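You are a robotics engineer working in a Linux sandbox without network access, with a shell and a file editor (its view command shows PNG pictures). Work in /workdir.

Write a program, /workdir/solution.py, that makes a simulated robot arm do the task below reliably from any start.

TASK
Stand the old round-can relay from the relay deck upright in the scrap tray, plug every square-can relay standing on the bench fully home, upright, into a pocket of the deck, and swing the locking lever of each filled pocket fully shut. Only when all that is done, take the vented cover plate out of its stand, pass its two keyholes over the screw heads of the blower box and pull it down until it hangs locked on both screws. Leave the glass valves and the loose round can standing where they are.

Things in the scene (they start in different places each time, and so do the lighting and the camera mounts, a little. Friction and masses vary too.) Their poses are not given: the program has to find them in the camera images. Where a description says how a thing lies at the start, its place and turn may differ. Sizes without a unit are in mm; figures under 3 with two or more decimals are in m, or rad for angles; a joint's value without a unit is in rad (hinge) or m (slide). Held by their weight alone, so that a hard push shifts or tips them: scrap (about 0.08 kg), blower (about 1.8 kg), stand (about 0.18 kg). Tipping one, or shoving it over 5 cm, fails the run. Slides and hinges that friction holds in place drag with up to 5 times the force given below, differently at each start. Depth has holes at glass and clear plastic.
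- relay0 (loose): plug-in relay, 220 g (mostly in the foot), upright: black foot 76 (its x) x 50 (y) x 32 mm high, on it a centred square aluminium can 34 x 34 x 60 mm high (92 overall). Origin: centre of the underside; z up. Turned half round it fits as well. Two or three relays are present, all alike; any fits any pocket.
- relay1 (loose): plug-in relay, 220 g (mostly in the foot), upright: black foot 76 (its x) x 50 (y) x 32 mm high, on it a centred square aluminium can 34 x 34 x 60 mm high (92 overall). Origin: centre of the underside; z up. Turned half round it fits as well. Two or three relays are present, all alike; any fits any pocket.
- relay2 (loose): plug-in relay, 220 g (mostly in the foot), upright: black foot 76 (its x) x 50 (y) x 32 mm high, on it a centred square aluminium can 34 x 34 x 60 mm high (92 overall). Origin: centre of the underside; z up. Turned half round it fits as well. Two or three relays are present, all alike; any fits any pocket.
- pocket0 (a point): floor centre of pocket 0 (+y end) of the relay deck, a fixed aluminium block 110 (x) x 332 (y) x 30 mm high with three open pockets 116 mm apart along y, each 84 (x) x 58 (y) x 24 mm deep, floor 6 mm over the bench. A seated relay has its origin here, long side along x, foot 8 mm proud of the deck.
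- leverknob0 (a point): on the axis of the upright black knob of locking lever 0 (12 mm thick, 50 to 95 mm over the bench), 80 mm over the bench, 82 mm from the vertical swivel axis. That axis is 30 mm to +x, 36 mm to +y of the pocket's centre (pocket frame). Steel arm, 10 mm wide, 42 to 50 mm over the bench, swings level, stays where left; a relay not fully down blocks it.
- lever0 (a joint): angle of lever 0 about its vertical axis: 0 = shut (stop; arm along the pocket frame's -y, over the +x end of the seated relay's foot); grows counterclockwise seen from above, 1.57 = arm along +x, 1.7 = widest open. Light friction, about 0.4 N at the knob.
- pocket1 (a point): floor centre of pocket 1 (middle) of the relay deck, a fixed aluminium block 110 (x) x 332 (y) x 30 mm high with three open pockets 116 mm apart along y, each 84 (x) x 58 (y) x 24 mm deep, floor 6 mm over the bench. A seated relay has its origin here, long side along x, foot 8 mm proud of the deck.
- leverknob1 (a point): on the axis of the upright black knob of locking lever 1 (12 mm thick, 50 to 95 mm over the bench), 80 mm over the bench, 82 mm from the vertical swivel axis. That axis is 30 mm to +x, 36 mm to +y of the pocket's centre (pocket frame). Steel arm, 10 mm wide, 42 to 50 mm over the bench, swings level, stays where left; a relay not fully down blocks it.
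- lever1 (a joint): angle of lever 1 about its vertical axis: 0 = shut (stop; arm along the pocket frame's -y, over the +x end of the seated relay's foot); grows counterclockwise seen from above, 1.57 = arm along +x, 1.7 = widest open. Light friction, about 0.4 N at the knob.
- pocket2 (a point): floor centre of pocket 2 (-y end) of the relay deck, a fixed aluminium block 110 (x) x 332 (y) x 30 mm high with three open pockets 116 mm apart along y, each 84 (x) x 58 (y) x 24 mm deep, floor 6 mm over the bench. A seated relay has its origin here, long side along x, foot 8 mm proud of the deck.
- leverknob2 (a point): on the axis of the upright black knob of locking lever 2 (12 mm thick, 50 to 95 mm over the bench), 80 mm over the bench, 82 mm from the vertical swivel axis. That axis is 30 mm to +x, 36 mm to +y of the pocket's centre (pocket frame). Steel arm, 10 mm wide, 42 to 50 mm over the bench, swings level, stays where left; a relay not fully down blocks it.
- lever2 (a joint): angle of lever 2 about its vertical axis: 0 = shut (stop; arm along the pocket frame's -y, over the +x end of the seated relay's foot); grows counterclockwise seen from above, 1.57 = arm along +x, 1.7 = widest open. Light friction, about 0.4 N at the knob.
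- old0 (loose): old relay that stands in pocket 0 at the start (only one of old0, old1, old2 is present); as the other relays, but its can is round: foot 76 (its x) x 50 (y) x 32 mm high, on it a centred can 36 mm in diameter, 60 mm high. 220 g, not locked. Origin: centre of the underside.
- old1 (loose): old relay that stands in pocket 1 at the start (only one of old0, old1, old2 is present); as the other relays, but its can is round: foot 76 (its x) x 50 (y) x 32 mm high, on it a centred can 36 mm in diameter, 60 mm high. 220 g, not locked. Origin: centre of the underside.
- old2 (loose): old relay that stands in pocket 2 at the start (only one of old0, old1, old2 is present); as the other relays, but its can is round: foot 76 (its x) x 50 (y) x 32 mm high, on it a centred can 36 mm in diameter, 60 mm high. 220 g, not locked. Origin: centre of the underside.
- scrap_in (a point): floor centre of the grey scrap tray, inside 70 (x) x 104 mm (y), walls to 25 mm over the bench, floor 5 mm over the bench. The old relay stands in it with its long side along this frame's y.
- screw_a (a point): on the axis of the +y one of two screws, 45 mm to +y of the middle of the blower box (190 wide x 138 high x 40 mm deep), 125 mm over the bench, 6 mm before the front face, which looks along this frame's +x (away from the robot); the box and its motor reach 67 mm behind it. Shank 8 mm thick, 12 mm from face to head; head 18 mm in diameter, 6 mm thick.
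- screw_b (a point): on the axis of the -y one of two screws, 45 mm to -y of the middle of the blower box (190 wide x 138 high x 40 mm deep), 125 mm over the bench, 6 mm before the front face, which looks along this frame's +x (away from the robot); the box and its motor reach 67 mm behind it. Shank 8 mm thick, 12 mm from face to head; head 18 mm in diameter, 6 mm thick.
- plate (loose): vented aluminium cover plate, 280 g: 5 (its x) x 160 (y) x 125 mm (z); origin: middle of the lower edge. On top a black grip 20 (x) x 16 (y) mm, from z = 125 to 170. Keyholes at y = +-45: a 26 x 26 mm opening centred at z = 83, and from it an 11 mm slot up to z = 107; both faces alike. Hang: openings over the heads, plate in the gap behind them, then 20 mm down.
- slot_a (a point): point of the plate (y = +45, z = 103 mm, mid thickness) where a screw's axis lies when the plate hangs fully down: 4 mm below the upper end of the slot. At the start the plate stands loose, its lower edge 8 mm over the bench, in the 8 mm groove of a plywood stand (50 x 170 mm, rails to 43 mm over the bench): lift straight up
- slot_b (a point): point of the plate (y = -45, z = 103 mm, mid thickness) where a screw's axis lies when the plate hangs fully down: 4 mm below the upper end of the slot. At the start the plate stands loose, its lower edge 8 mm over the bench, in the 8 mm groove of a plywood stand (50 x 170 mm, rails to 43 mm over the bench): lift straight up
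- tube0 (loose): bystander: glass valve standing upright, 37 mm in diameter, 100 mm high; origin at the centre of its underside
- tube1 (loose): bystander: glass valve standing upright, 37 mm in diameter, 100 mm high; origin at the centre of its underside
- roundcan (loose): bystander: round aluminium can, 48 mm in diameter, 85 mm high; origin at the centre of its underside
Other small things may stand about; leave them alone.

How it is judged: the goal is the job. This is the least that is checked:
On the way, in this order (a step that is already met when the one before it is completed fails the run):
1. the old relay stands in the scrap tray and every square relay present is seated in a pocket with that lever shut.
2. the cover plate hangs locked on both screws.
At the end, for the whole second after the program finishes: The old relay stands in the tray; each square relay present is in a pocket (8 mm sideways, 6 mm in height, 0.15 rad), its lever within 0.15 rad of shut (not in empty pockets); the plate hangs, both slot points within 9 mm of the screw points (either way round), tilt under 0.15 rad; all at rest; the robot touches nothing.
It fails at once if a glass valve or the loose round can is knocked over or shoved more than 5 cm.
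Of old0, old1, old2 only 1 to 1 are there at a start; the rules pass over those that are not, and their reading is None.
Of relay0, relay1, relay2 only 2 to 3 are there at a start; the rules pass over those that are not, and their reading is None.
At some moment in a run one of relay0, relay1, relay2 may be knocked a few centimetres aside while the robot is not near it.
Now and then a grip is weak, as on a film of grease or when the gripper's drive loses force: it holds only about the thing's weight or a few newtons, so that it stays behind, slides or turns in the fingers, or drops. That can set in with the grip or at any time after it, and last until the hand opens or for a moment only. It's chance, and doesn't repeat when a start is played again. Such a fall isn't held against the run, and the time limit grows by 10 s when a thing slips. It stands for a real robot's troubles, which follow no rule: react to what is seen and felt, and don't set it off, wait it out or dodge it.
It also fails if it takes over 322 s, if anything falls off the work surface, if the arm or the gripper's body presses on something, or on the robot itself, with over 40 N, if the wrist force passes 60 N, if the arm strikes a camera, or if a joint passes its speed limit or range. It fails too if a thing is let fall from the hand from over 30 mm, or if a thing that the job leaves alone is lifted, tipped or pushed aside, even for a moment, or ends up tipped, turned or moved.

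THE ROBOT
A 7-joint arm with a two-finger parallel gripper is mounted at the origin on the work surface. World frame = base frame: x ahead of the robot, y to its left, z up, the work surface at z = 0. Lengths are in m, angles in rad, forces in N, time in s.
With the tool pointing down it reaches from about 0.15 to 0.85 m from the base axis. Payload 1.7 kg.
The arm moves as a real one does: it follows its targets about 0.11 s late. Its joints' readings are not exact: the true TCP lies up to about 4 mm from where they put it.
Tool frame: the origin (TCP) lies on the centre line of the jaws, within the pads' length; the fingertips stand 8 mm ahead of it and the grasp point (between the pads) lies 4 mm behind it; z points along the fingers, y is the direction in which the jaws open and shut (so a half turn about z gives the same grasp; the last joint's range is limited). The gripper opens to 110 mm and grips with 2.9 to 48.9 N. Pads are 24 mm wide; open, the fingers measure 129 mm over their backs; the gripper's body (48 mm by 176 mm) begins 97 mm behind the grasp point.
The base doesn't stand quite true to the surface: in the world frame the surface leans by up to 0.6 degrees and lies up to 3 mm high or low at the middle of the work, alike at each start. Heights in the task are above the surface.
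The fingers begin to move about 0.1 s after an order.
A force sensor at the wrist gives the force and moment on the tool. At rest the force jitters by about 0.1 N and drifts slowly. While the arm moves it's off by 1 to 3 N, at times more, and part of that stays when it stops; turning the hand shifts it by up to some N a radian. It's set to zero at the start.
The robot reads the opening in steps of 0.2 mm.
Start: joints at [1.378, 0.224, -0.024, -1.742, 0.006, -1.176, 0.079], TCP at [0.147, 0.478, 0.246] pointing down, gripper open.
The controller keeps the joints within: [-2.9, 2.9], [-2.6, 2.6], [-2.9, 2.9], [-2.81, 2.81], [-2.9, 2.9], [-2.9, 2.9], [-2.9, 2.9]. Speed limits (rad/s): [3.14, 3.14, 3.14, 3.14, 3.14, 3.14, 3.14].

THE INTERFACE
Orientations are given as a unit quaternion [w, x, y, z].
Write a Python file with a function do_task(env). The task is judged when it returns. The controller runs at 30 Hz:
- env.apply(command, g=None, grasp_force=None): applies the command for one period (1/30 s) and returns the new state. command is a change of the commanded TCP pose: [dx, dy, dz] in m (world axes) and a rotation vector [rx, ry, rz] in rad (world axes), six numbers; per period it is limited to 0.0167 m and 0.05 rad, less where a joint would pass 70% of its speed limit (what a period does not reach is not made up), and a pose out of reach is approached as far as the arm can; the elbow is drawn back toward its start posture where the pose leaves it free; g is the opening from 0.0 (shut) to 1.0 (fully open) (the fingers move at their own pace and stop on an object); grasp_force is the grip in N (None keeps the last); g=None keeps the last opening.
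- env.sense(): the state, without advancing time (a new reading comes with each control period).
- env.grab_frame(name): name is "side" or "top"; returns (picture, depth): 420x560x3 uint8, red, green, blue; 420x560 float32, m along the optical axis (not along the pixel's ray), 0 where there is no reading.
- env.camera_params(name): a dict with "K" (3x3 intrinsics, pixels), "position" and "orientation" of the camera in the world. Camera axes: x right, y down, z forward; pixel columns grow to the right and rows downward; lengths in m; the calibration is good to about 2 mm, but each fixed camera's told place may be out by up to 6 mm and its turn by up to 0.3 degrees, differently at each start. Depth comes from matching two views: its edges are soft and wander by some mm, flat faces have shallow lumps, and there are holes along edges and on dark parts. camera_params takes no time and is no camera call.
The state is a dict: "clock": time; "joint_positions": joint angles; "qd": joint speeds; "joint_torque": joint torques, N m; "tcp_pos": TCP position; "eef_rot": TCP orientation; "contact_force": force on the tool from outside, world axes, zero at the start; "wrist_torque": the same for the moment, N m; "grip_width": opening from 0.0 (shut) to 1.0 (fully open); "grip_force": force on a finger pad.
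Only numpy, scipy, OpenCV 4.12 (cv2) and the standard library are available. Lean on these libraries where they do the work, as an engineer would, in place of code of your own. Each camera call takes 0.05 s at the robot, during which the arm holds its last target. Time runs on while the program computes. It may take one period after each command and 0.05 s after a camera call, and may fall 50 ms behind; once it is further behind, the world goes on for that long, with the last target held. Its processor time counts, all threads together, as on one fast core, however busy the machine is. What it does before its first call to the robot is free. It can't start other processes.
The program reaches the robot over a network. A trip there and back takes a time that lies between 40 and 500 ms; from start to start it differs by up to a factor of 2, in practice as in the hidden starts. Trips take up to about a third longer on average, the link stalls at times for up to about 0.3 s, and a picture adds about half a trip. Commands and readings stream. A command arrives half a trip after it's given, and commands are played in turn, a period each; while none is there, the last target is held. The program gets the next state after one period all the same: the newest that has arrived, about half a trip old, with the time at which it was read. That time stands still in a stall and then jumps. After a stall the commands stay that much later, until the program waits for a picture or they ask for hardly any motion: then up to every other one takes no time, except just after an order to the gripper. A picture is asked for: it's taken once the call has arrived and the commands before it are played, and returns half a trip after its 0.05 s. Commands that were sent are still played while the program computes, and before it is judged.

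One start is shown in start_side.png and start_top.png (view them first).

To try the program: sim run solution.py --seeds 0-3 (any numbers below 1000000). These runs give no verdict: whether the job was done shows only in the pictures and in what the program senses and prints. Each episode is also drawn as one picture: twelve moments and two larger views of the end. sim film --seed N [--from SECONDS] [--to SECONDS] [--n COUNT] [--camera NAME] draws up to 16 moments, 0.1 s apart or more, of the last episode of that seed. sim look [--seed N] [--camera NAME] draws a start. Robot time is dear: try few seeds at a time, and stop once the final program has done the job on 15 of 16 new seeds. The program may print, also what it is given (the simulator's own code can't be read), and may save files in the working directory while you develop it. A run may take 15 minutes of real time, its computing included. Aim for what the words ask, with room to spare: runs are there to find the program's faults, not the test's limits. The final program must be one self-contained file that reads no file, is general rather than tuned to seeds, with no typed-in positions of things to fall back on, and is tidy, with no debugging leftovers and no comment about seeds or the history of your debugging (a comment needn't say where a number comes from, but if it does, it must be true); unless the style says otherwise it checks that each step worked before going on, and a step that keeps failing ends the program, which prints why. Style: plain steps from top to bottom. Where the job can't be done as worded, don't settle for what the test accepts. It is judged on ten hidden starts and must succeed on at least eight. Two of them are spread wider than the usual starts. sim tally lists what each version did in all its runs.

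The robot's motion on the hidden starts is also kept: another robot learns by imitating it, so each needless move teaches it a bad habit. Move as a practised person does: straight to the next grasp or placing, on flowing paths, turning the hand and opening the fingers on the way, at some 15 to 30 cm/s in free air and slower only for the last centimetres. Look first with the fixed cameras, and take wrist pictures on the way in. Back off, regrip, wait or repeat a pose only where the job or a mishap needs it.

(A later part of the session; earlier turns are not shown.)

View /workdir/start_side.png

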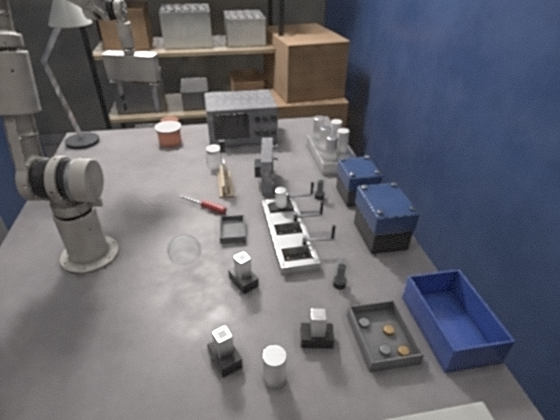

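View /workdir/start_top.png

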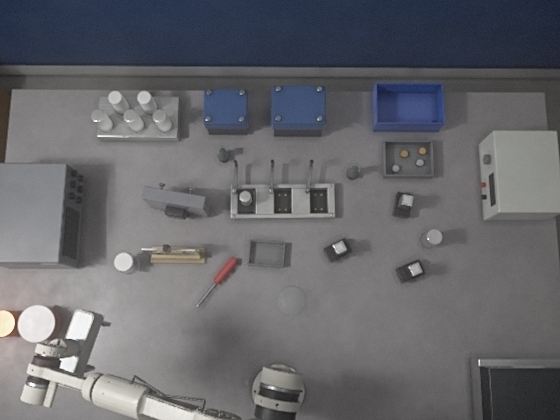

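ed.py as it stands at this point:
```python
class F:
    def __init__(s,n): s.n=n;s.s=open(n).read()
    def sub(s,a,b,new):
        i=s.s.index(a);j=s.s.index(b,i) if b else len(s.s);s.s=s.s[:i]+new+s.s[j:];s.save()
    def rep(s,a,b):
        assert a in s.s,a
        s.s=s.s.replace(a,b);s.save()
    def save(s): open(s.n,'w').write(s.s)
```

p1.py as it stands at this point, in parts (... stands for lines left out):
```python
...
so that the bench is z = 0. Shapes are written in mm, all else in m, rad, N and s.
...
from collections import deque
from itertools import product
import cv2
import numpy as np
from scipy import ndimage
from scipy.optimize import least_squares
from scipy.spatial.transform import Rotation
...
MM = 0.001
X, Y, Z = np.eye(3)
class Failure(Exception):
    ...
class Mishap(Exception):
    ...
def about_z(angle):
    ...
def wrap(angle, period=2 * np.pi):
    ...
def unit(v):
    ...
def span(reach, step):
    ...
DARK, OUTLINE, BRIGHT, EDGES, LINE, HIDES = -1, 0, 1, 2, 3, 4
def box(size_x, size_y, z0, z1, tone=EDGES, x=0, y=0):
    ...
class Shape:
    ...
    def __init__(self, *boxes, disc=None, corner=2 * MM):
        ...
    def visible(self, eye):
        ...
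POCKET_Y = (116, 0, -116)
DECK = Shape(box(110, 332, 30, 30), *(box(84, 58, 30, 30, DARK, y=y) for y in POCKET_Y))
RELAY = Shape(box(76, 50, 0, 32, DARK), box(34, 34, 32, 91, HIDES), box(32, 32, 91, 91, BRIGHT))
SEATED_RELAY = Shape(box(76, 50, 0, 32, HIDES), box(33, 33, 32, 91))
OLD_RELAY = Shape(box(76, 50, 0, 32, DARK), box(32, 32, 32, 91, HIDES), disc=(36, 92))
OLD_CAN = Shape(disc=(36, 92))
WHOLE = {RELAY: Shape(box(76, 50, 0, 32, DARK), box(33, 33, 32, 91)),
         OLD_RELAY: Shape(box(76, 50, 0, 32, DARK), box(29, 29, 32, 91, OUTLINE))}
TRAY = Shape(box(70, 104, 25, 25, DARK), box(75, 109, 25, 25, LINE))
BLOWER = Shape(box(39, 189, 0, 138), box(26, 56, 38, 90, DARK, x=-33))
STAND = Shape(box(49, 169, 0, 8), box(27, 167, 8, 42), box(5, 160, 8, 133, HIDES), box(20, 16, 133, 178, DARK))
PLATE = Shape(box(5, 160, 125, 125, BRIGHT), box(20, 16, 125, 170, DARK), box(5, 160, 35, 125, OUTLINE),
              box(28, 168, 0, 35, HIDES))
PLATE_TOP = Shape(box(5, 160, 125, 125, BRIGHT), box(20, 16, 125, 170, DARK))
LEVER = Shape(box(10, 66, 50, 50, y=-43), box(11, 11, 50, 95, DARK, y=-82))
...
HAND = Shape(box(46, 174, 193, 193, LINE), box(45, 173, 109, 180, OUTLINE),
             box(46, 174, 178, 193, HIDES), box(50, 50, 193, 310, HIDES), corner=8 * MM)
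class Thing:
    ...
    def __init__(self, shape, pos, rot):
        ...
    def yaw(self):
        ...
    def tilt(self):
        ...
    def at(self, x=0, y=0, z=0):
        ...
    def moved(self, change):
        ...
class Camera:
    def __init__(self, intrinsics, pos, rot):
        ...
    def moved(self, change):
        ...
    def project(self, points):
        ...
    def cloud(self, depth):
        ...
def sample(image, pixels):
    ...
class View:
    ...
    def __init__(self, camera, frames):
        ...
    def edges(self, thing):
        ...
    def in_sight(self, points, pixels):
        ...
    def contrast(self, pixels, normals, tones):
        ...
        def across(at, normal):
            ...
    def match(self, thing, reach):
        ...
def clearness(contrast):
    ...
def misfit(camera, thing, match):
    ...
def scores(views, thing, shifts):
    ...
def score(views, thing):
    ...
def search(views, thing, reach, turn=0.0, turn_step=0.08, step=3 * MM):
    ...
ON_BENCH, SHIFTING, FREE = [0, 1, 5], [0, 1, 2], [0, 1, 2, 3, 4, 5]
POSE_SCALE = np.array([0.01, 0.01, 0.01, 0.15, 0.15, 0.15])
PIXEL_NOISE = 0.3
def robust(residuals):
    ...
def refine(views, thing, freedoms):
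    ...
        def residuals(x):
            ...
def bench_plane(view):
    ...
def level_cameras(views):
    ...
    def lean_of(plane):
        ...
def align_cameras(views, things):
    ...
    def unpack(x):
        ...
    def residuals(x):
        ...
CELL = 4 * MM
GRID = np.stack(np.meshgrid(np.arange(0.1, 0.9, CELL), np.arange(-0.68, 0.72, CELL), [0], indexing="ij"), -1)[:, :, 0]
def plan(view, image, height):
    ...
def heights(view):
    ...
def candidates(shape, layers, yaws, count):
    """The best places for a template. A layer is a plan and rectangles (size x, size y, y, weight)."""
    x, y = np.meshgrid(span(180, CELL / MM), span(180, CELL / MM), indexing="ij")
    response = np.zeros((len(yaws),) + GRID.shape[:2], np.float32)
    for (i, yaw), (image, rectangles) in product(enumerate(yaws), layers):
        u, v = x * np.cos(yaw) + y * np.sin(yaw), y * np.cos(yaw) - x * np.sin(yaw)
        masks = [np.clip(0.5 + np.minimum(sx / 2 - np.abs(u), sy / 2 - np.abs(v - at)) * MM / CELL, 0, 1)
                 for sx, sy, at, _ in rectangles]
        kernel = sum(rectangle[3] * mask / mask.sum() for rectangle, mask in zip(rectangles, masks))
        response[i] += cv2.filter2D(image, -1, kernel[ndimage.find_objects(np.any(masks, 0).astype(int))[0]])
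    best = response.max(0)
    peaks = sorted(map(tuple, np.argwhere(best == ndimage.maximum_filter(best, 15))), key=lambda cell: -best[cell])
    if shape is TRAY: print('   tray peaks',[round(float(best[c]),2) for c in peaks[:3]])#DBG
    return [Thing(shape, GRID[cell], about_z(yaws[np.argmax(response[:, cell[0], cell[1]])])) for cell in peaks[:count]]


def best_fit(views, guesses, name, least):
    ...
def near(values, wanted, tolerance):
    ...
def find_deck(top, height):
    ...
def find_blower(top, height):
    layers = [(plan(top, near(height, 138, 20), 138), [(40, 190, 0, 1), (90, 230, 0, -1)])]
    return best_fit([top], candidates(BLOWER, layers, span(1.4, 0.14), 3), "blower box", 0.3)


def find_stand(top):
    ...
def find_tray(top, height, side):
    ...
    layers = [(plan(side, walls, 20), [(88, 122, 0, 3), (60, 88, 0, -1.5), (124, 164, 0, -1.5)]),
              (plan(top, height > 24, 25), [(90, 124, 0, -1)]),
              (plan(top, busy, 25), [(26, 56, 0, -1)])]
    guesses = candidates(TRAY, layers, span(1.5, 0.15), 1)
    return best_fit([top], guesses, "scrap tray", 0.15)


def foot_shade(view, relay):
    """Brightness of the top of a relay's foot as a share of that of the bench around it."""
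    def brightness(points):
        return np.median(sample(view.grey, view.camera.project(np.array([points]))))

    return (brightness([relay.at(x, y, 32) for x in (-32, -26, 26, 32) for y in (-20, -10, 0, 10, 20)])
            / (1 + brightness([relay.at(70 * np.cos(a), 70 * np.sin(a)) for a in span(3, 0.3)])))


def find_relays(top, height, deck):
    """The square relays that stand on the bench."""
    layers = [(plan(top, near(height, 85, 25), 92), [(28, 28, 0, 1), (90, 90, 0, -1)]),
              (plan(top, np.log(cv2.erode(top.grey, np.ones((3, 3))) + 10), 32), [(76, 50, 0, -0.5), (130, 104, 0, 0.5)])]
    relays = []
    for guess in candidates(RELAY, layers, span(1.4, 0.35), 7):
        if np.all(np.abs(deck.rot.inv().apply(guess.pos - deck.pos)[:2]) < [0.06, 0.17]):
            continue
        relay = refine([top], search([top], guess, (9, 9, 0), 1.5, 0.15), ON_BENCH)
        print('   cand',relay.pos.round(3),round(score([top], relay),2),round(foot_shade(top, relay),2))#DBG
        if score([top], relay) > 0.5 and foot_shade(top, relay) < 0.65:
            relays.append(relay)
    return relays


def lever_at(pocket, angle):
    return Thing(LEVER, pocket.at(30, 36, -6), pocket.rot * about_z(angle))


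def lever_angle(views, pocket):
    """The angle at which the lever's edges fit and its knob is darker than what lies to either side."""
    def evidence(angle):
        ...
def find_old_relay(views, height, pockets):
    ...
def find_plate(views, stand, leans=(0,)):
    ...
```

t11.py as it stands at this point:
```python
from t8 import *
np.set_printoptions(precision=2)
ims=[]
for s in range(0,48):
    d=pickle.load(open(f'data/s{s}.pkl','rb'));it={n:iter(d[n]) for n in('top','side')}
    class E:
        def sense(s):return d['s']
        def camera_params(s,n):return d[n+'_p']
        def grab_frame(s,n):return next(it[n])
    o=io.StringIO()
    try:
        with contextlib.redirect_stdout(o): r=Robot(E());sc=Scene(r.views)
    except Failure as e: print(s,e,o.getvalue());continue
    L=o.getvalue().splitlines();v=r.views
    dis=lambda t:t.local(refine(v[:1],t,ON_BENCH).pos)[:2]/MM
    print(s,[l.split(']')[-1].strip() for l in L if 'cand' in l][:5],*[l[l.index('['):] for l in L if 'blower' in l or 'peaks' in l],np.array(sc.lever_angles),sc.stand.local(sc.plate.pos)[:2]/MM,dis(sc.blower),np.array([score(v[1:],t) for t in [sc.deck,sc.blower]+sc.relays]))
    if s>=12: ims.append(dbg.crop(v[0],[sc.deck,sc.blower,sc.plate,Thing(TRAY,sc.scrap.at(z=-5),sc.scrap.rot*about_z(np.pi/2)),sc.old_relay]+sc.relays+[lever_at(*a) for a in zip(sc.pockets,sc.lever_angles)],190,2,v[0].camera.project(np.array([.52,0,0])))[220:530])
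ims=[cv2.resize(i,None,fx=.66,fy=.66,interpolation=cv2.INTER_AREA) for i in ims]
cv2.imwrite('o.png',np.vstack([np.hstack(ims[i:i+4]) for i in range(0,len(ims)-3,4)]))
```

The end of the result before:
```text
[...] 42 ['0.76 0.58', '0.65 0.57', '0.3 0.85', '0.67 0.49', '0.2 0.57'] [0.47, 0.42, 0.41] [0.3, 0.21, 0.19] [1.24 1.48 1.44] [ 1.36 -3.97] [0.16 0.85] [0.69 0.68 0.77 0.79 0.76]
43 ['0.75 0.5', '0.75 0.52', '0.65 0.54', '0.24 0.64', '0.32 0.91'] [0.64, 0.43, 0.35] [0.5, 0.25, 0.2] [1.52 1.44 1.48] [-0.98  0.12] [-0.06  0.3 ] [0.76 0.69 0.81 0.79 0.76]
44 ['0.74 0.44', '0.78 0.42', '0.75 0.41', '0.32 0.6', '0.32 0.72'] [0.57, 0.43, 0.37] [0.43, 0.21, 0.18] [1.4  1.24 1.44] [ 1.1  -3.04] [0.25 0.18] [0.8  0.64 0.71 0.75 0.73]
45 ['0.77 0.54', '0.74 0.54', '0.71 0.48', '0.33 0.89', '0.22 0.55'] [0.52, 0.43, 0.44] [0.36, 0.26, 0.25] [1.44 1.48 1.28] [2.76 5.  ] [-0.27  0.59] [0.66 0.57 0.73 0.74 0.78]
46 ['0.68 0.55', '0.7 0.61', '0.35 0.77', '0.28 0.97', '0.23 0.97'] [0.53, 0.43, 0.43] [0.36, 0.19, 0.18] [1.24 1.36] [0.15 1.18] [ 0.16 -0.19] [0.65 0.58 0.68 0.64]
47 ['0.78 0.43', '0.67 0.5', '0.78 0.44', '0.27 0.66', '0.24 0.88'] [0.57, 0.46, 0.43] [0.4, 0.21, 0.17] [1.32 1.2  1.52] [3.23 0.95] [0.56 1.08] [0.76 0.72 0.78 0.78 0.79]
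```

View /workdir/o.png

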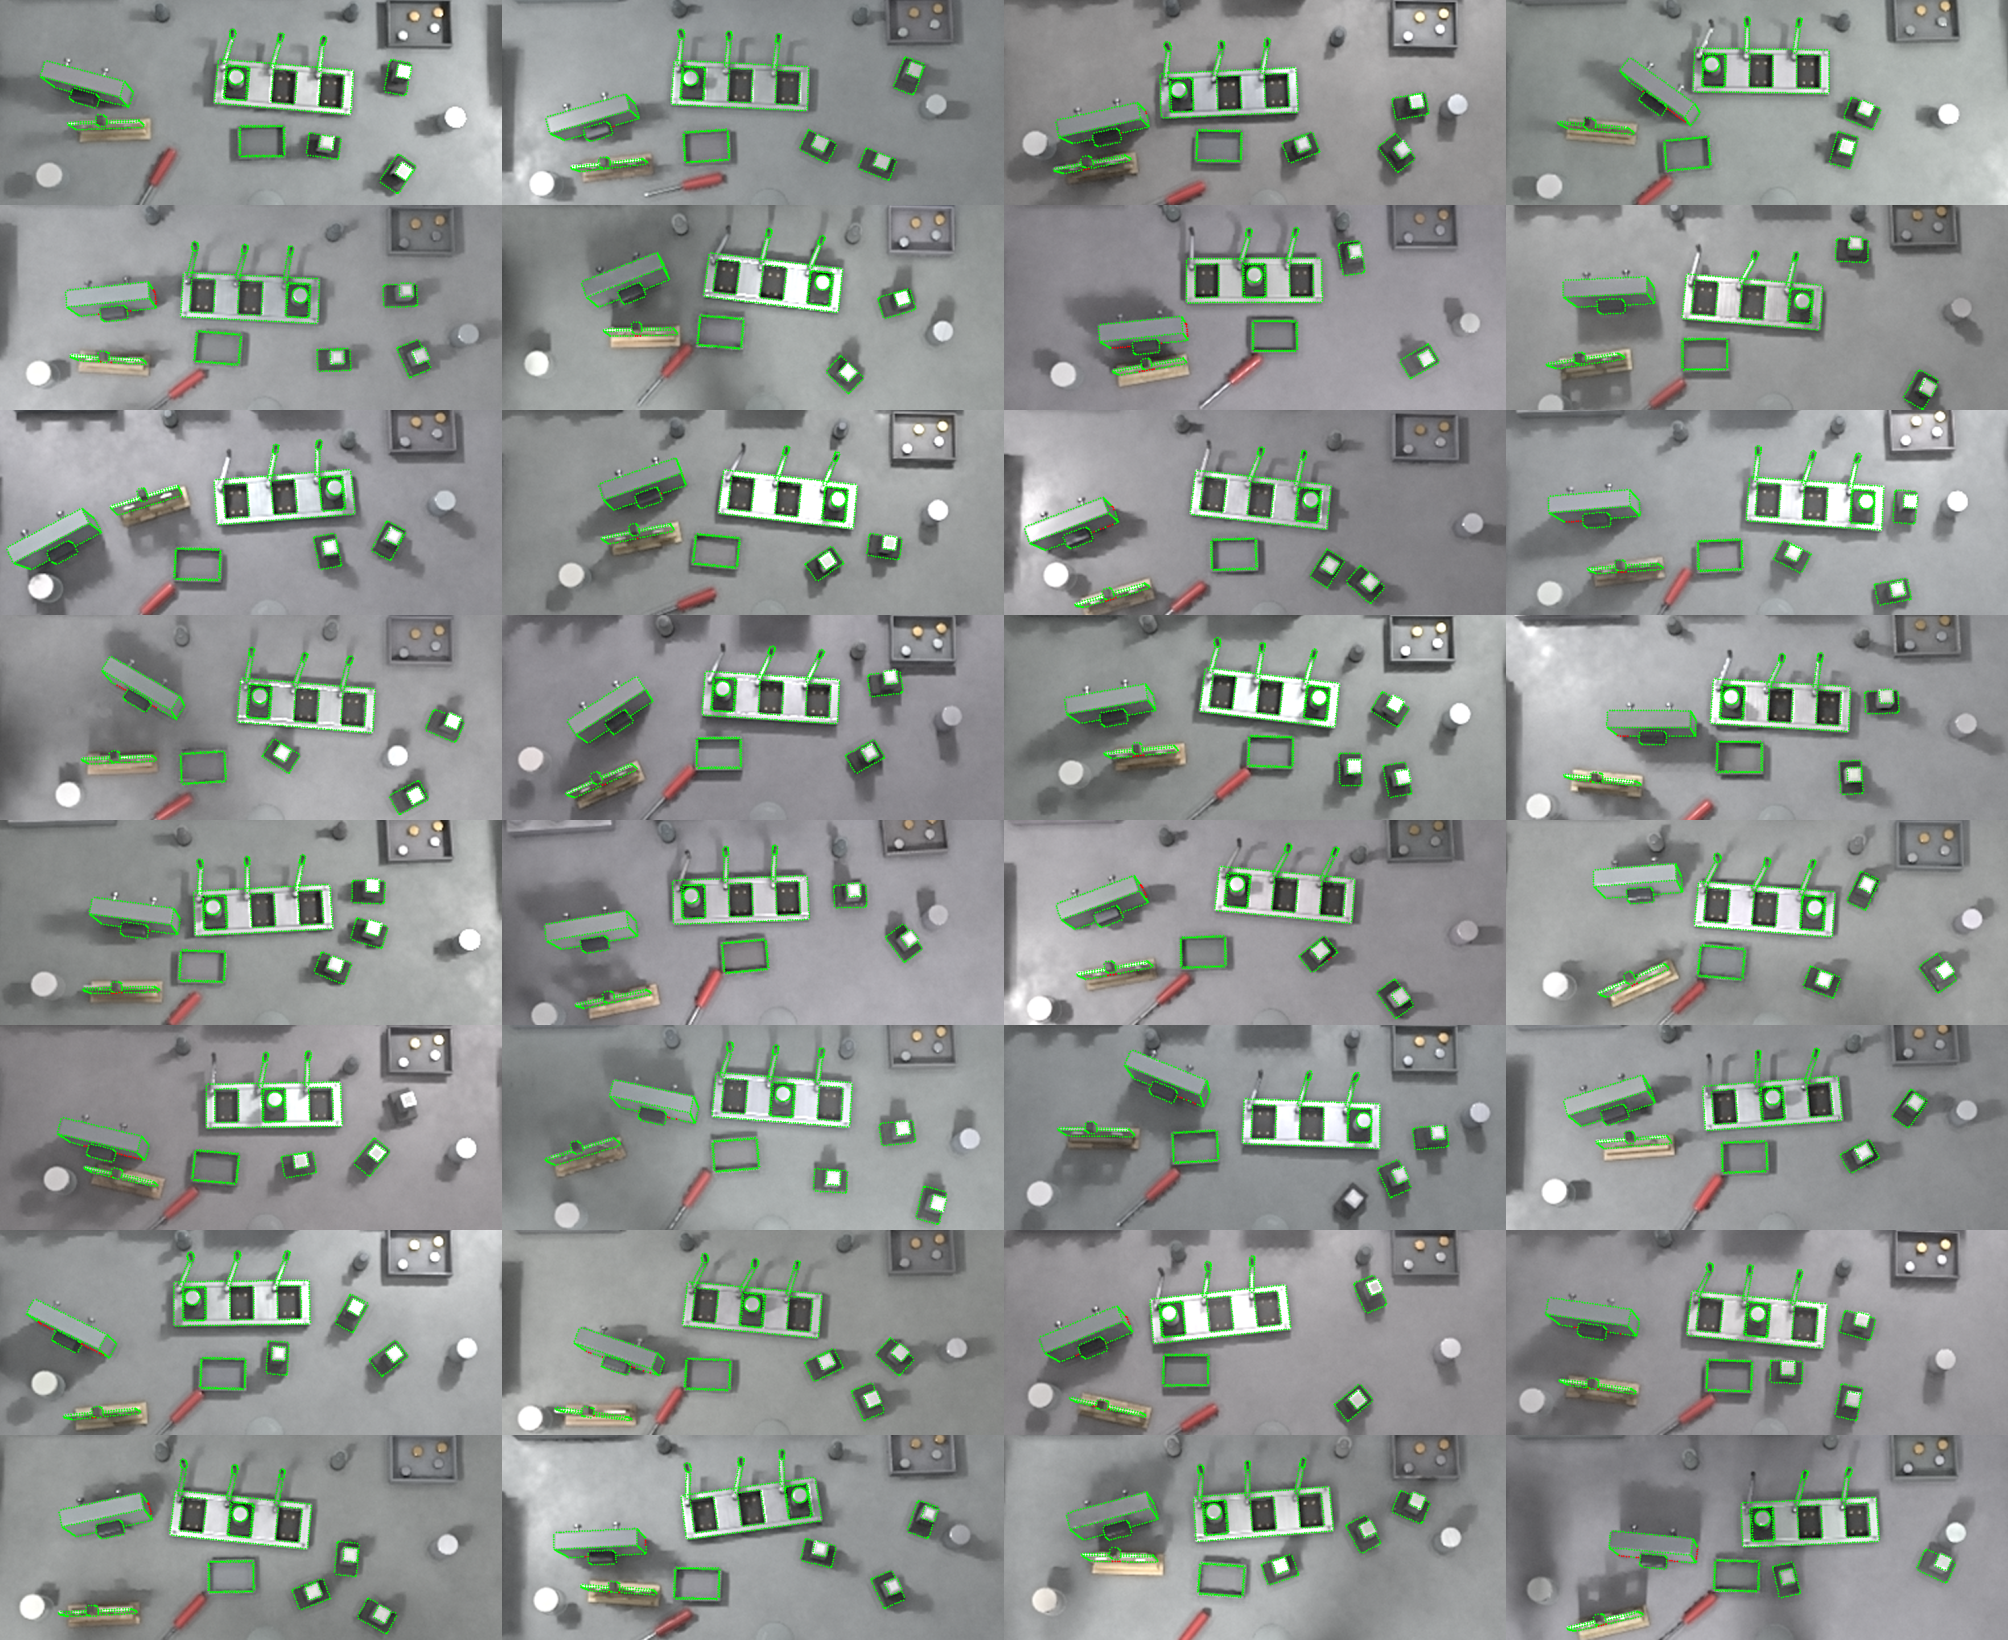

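```bash
cd /workdir; export OMP_NUM_THREADS=1; python3 - <<'E'
from ed import F
f=F('p1.py')
f.sub('def foot_shade','def lever_at','''def find_relays(top, height, deck):
    """The square relays that stand on the bench: lone peaks of the right height whose edges fit."""
    layers = [(plan(top, np.clip(height, 0, 80) / 80 - (height > 115), 80), [(32, 32, 0, 1), (100, 100, 0, -0.8)])]
    relays = []
    for guess in candidates(RELAY, layers, [0], 14):
        if np.all(np.abs(deck.local(guess.pos)[:2]) < [0.06, 0.17]):
            continue
        relay = search([top], guess, (15, 15, 0), 1.5, 0.15)
        if score([top], relay) > 0.4:
            relay = refine([top], relay, ON_BENCH)
        print('   cand',relay.pos.round(3),round(score([top], relay),2))#DBG
        if score([top], relay) > 0.54 and all(apart(relay.pos, other.pos) > 0.04 for other in relays):
            relays.append(relay)
    return relays


''')
f.rep("if shape is TRAY: print('   tray peaks'","if shape in (TRAY, BLOWER, STAND): print('   peaks'")
f.rep('''[(plan(top, near(height, 138, 20), 138), [(40, 190, 0, 1), (90, 230, 0, -1)])]''','''[(plan(top, near(height, 138, 25), 138), [(40, 190, 0, 1)]),
              (plan(top, height > 100, 138), [(40, 190, 0, 0.5), (110, 250, 0, -1.8)])]''')
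f.rep("span(1.4, 0.14), 3)","span(1.4, 0.14), 1)")
f=F('t11.py')
f.sub("    print(s,[l.split","ims=[cv2","""    print(s,len(sc.relays),' '.join(l.split(']')[-1].strip()[1:] for l in L if 'cand' in l),*[l[l.index('['):l.rindex(',')] for l in L if 'peaks' in l],sc.stand.local(sc.plate.pos)[:2]/MM,dis(sc.blower))
    S[s]=sc
if 1:
    dbg.sheet([dbg.crop(v,[S[s].plate,S[s].stand][:k],39,4) for s in (13,14,16,25,32,40) for v in S[s].first_views for k in (1,2)][:]+[dbg.crop(v,[S[s].blower],39,4) for s in (12,15,34) for v in S[s].first_views],6);sys.exit()
""")
f.rep("ims=[]","ims=[];S={}")
E
python3 t11.py
```

View /workdir/o.png

```text
0 2 .34 .74 .38 .78 .31 .29 .34 .3 .28 .31 .34 .46 .26 [0.63, 0.37 [0.37, 0.12 [0.51, 0.25 [-0.18  3.22] [-0.06  0.07]
1 3 .77 .35 .28 .73 .3 .66 .34 .26 .4 .29 .32 .24 .34 [0.66, 0.3 [0.38, 0.1 [0.53, 0.22 [ 0.81 -4.11] [-0.09  0.09]
2 2 .32 .72 .32 .4 .77 .24 .3 .37 .27 .34 .24 .28 .2 .3 [0.65, 0.33 [0.35, 0.12 [0.45, 0.21 [ 0.57 -5.37] [0.06 0.09]
3 2 .32 .3 .78 .79 .33 .34 .26 .2 .27 .29 .45 .39 .35 [0.67, 0.41 [0.3, 0.1 [0.43, 0.21 [2.31 1.74] [0.29 0.15]
4 3 .38 .76 .8 .25 .77 .4 .16 .21 .27 .32 .32 .31 .33 [0.61, 0.34 [0.38, 0.11 [0.53, 0.28 [0.6  0.54] [-0.03  0.17]
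5 2 .33 .76 .42 .72 .36 .14 .3 .31 .28 .34 .24 .29 .4 [0.67, 0.38 [0.31, 0.11 [0.42, 0.22 [-1.    3.62] [ 0.13 -1.11]
6 3 .35 .76 .28 .78 .28 .25 .67 .17 .17 .35 .26 .25 .32 [0.65, 0.36 [0.29, 0.09 [0.45, 0.27 [1.54 0.96] [ 0.06 -0.13]
7 3 .32 .72 .29 .7 .75 .31 .29 .39 .31 .28 .38 .33 .38 [0.68, 0.36 [0.28, 0.12 [0.4, 0.21 [2.18 1.87] [-0.03  0.23]
8 2 .37 .24 .8 .81 .28 .29 .22 .18 .31 .25 .23 .29 .33 [0.64, 0.44 [0.35, 0.1 [0.44, 0.23 [1.55 2.79] [0.43 0.78]
9 3 .4 .36 .8 .79 .72 .28 .25 .34 .22 .34 .35 .37 .33 [0.6, 0.32 [0.35, 0.13 [0.44, 0.2 [ 0.05 -2.7 ] [ 0.06 -0.25]
10 3 .29 .36 .76 .76 .76 .32 .21 .34 .24 .28 .34 .35 .25 [0.69, 0.34 [0.27, 0.11 [0.46, 0.24 [0.18 6.05] [0.05 0.07]
11 2 .38 .25 .76 .78 .31 .28 .37 .22 .35 .28 .43 .31 .28 [0.6, 0.42 [0.38, 0.11 [0.32, 0.25 [ 0.  -2.9] [ 0.08 -0.08]
12 3 .78 .67 .38 .76 .23 .32 .34 .18 .34 .29 .26 .38 .1 [0.65, 0.4 [0.37, 0.13 [0.39, 0.26 [1.7  6.57] [0.22 1.99]
13 3 .33 .77 .77 .67 .38 .43 .27 .35 .21 .21 .21 .4 .27 [0.66, 0.35 [0.22, 0.09 [0.55, 0.24 [4.84 1.59] [ 0.4 -0.1]
14 3 .37 .69 .69 .25 .32 .73 .2 .28 .18 .35 .32 .37 .22 [0.66, 0.35 [0.24, 0.12 [0.43, 0.24 [4.5  2.63] [ 0.36 -0.48]
15 3 .44 .68 .74 .61 .23 .29 .33 .36 .34 .29 .38 .35 .28 [0.57, 0.36 [0.32, 0.09 [0.44, 0.25 [1.59 3.61] [ 0.35 -0.71]
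16 2 .79 .73 .44 .24 .3 .31 .33 .26 .21 .29 .32 .15 .33 [0.64, 0.42 [0.37, 0.12 [0.37, 0.29 [-2.69 -1.12] [ 0.08 -0.82]
17 3 .43 .3 .75 .74 .36 .77 .24 .28 .22 .26 .23 .29 .29 [0.7, 0.33 [0.25, 0.1 [0.52, 0.2 [ 0.38 -1.91] [-0.16  0.02]
18 2 .39 .7 .29 .77 .29 .28 .33 .16 .37 .33 .28 .24 .39 [0.65, 0.35 [0.34, 0.1 [0.49, 0.25 [ 0.64 -1.23] [-0.03  0.12]
19 2 .77 .46 .21 .13 .76 .29 .29 .28 .35 .25 .38 .27 .24 [0.68, 0.33 [0.34, 0.13 [0.31, 0.22 [0.44 2.11] [0.01 0.15]
20 2 .33 .75 .72 .22 .33 .2 .31 .31 .29 .26 .32 .3 .29 [0.67, 0.38 [0.31, 0.06 [0.47, 0.19 [ 0.55 -4.44] [ 0.03 -0.31]
21 2 .33 .27 .75 .77 .27 .39 .28 .36 .19 .3 .28 .28 .21 [0.64, 0.38 [0.29, 0.13 [0.5, 0.21 [0.66 4.74] [ 0.04 -0.05]
22 2 .36 .73 .72 .32 .35 .24 .3 .36 .34 .43 .42 .23 .36 [0.67, 0.38 [0.36, 0.11 [0.48, 0.22 [ 0.4  -3.87] [ 0.05 -0.2 ]
23 2 .38 .79 .76 .3 .28 .39 .4 .39 .31 .29 .17 .28 .45 [0.63, 0.46 [0.36, 0.1 [0.44, 0.22 [1.59 6.82] [-0.05 -0.06]
24 2 .76 .39 .39 .32 .73 .27 .36 .28 .26 .35 .27 .39 .21 [0.65, 0.32 [0.2, 0.09 [0.53, 0.2 [ 1.2  -3.58] [0.15 0.61]
25 3 .74 .27 .21 .68 .38 .79 .15 .32 .25 .32 .34 .31 .32 [0.68, 0.34 [0.19, 0.05 [0.5, 0.2 [ 6.47 -3.92] [0.05 0.13]
26 3 .36 .76 .79 .69 .3 .19 .18 .28 .3 .32 .36 .26 .3 [0.64, 0.3 [0.26, 0.09 [0.44, 0.24 [-0.12 -1.44] [-0.04  0.31]
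27 2 .2 .33 .72 .76 .27 .38 .4 .38 .15 .33 .32 .27 .34 [0.61, 0.38 [0.31, 0.13 [0.4, 0.19 [1.25 0.96] [ 0.16 -0.37]
28 3 .75 .23 .39 .8 .27 .76 .38 .29 .35 .32 .18 .29 .23 [0.65, 0.34 [0.34, 0.08 [0.52, 0.23 [3.53 8.93] [ 0.24 -0.23]
29 2 .34 .75 .3 .72 .26 .2 .32 .26 .35 .36 .32 .37 .32 [0.63, 0.32 [0.33, 0.12 [0.47, 0.26 [ 1.64 -1.17] [0.43 0.29]
30 3 .4 .24 .72 .76 .83 .28 .27 .34 .19 .19 .41 .28 .24 [0.65, 0.39 [0.31, 0.13 [0.53, 0.22 [-0.94 -2.96] [0.32 0.55]
31 2 .35 .77 .21 .29 .78 .2 .36 .15 .25 .27 .33 .32 .36 [0.67, 0.42 [0.28, 0.11 [0.52, 0.21 [0.64 6.57] [ 0.03 -0.19]
32 2 .47 .75 .3 .77 .39 .28 .27 .21 .36 .46 .33 .28 .28 [0.66, 0.32 [0.25, 0.11 [0.49, 0.24 [4.52 2.28] [0.14 0.75]
33 3 .69 .35 .77 .29 .73 .31 .24 .31 .48 .21 .31 .38 .28 [0.67, 0.33 [0.35, 0.11 [0.47, 0.22 [1.14 5.8 ] [-0.06  0.1 ]
34 3 .25 .38 .63 .77 .7 .26 .17 .32 .27 .42 .33 .15 .25 [0.63, 0.37 [0.25, 0.08 [0.53, 0.22 [1.13 3.  ] [0.47 0.61]
35 3 .36 .65 .75 .77 .21 .24 .24 .32 .37 .29 .24 .32 .27 [0.63, 0.38 [0.3, 0.11 [0.44, 0.28 [-0.16  0.18] [0.11 0.16]
36 3 .22 .37 .74 .71 .7 .27 .25 .23 .14 .37 .24 .39 .35 [0.65, 0.4 [0.22, 0.12 [0.4, 0.24 [0.91 0.53] [ 0.06 -0.26]
37 2 .33 .73 .71 .41 .33 .28 .26 .31 .26 .32 .29 .45 .32 [0.69, 0.37 [0.31, 0.11 [0.48, 0.19 [-0.39 -1.61] [-0.18  0.35]
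38 3 .4 .76 .32 .75 .78 .3 .26 .29 .33 .3 .35 .36 .36 [0.62, 0.33 [0.33, 0.05 [0.39, 0.19 [0.18 5.77] [0.1  0.33]
39 2 .63 .79 .41 .21 .27 .33 .25 .39 .35 .3 .31 .34 .35 [0.69, 0.42 [0.29, 0.08 [0.46, 0.21 [1.27 1.99] [ 0.04 -0.1 ]
40 3 .74 .34 .74 .75 .29 .42 .24 .3 .18 .27 .14 .3 .27 [0.63, 0.38 [0.27, 0.11 [0.47, 0.21 [-3.25 -0.41] [ 0.08 -0.14]
41 2 .26 .75 .77 .34 .25 .28 .2 .33 .34 .31 .31 .24 .36 [0.61, 0.36 [0.34, 0.11 [0.41, 0.23 [ 1.62 -0.9 ] [-0.08  0.34]
42 3 .35 .76 .21 .21 .65 .67 .32 .23 .34 .28 .3 .32 .17 [0.69, 0.35 [0.29, 0.13 [0.3, 0.21 [ 1.34 -4.16] [0.11 0.16]
43 3 .65 .75 .33 .75 .4 .38 .32 .31 .34 .3 .25 .4 .32 [0.68, 0.41 [0.29, 0.1 [0.5, 0.25 [-0.94 -0.02] [-0.04  0.3 ]
44 3 .32 .36 .74 .78 .75 .32 .26 .38 .4 .38 .27 .32 .35 [0.62, 0.42 [0.34, 0.1 [0.43, 0.21 [ 1.14 -3.48] [0.26 0.24]
45 3 .35 .74 .71 .24 .77 .23 .36 .21 .33 .3 .29 .24 .29 [0.66, 0.39 [0.34, 0.11 [0.36, 0.26 [2.76 5.08] [-0.28  0.6 ]
46 2 .4 .68 .27 .26 .7 .26 .21 .35 .24 .35 .28 .29 .32 [0.65, 0.38 [0.28, 0.12 [0.36, 0.19 [0.17 1.25] [ 0.16 -0.16]
47 3 .28 .78 .67 .32 .78 .3 .3 .27 .37 .25 .3 .44 .43 [0.67, 0.33 [0.29, 0.13 [0.4, 0.21 [3.18 0.95] [0.55 1.06]
```

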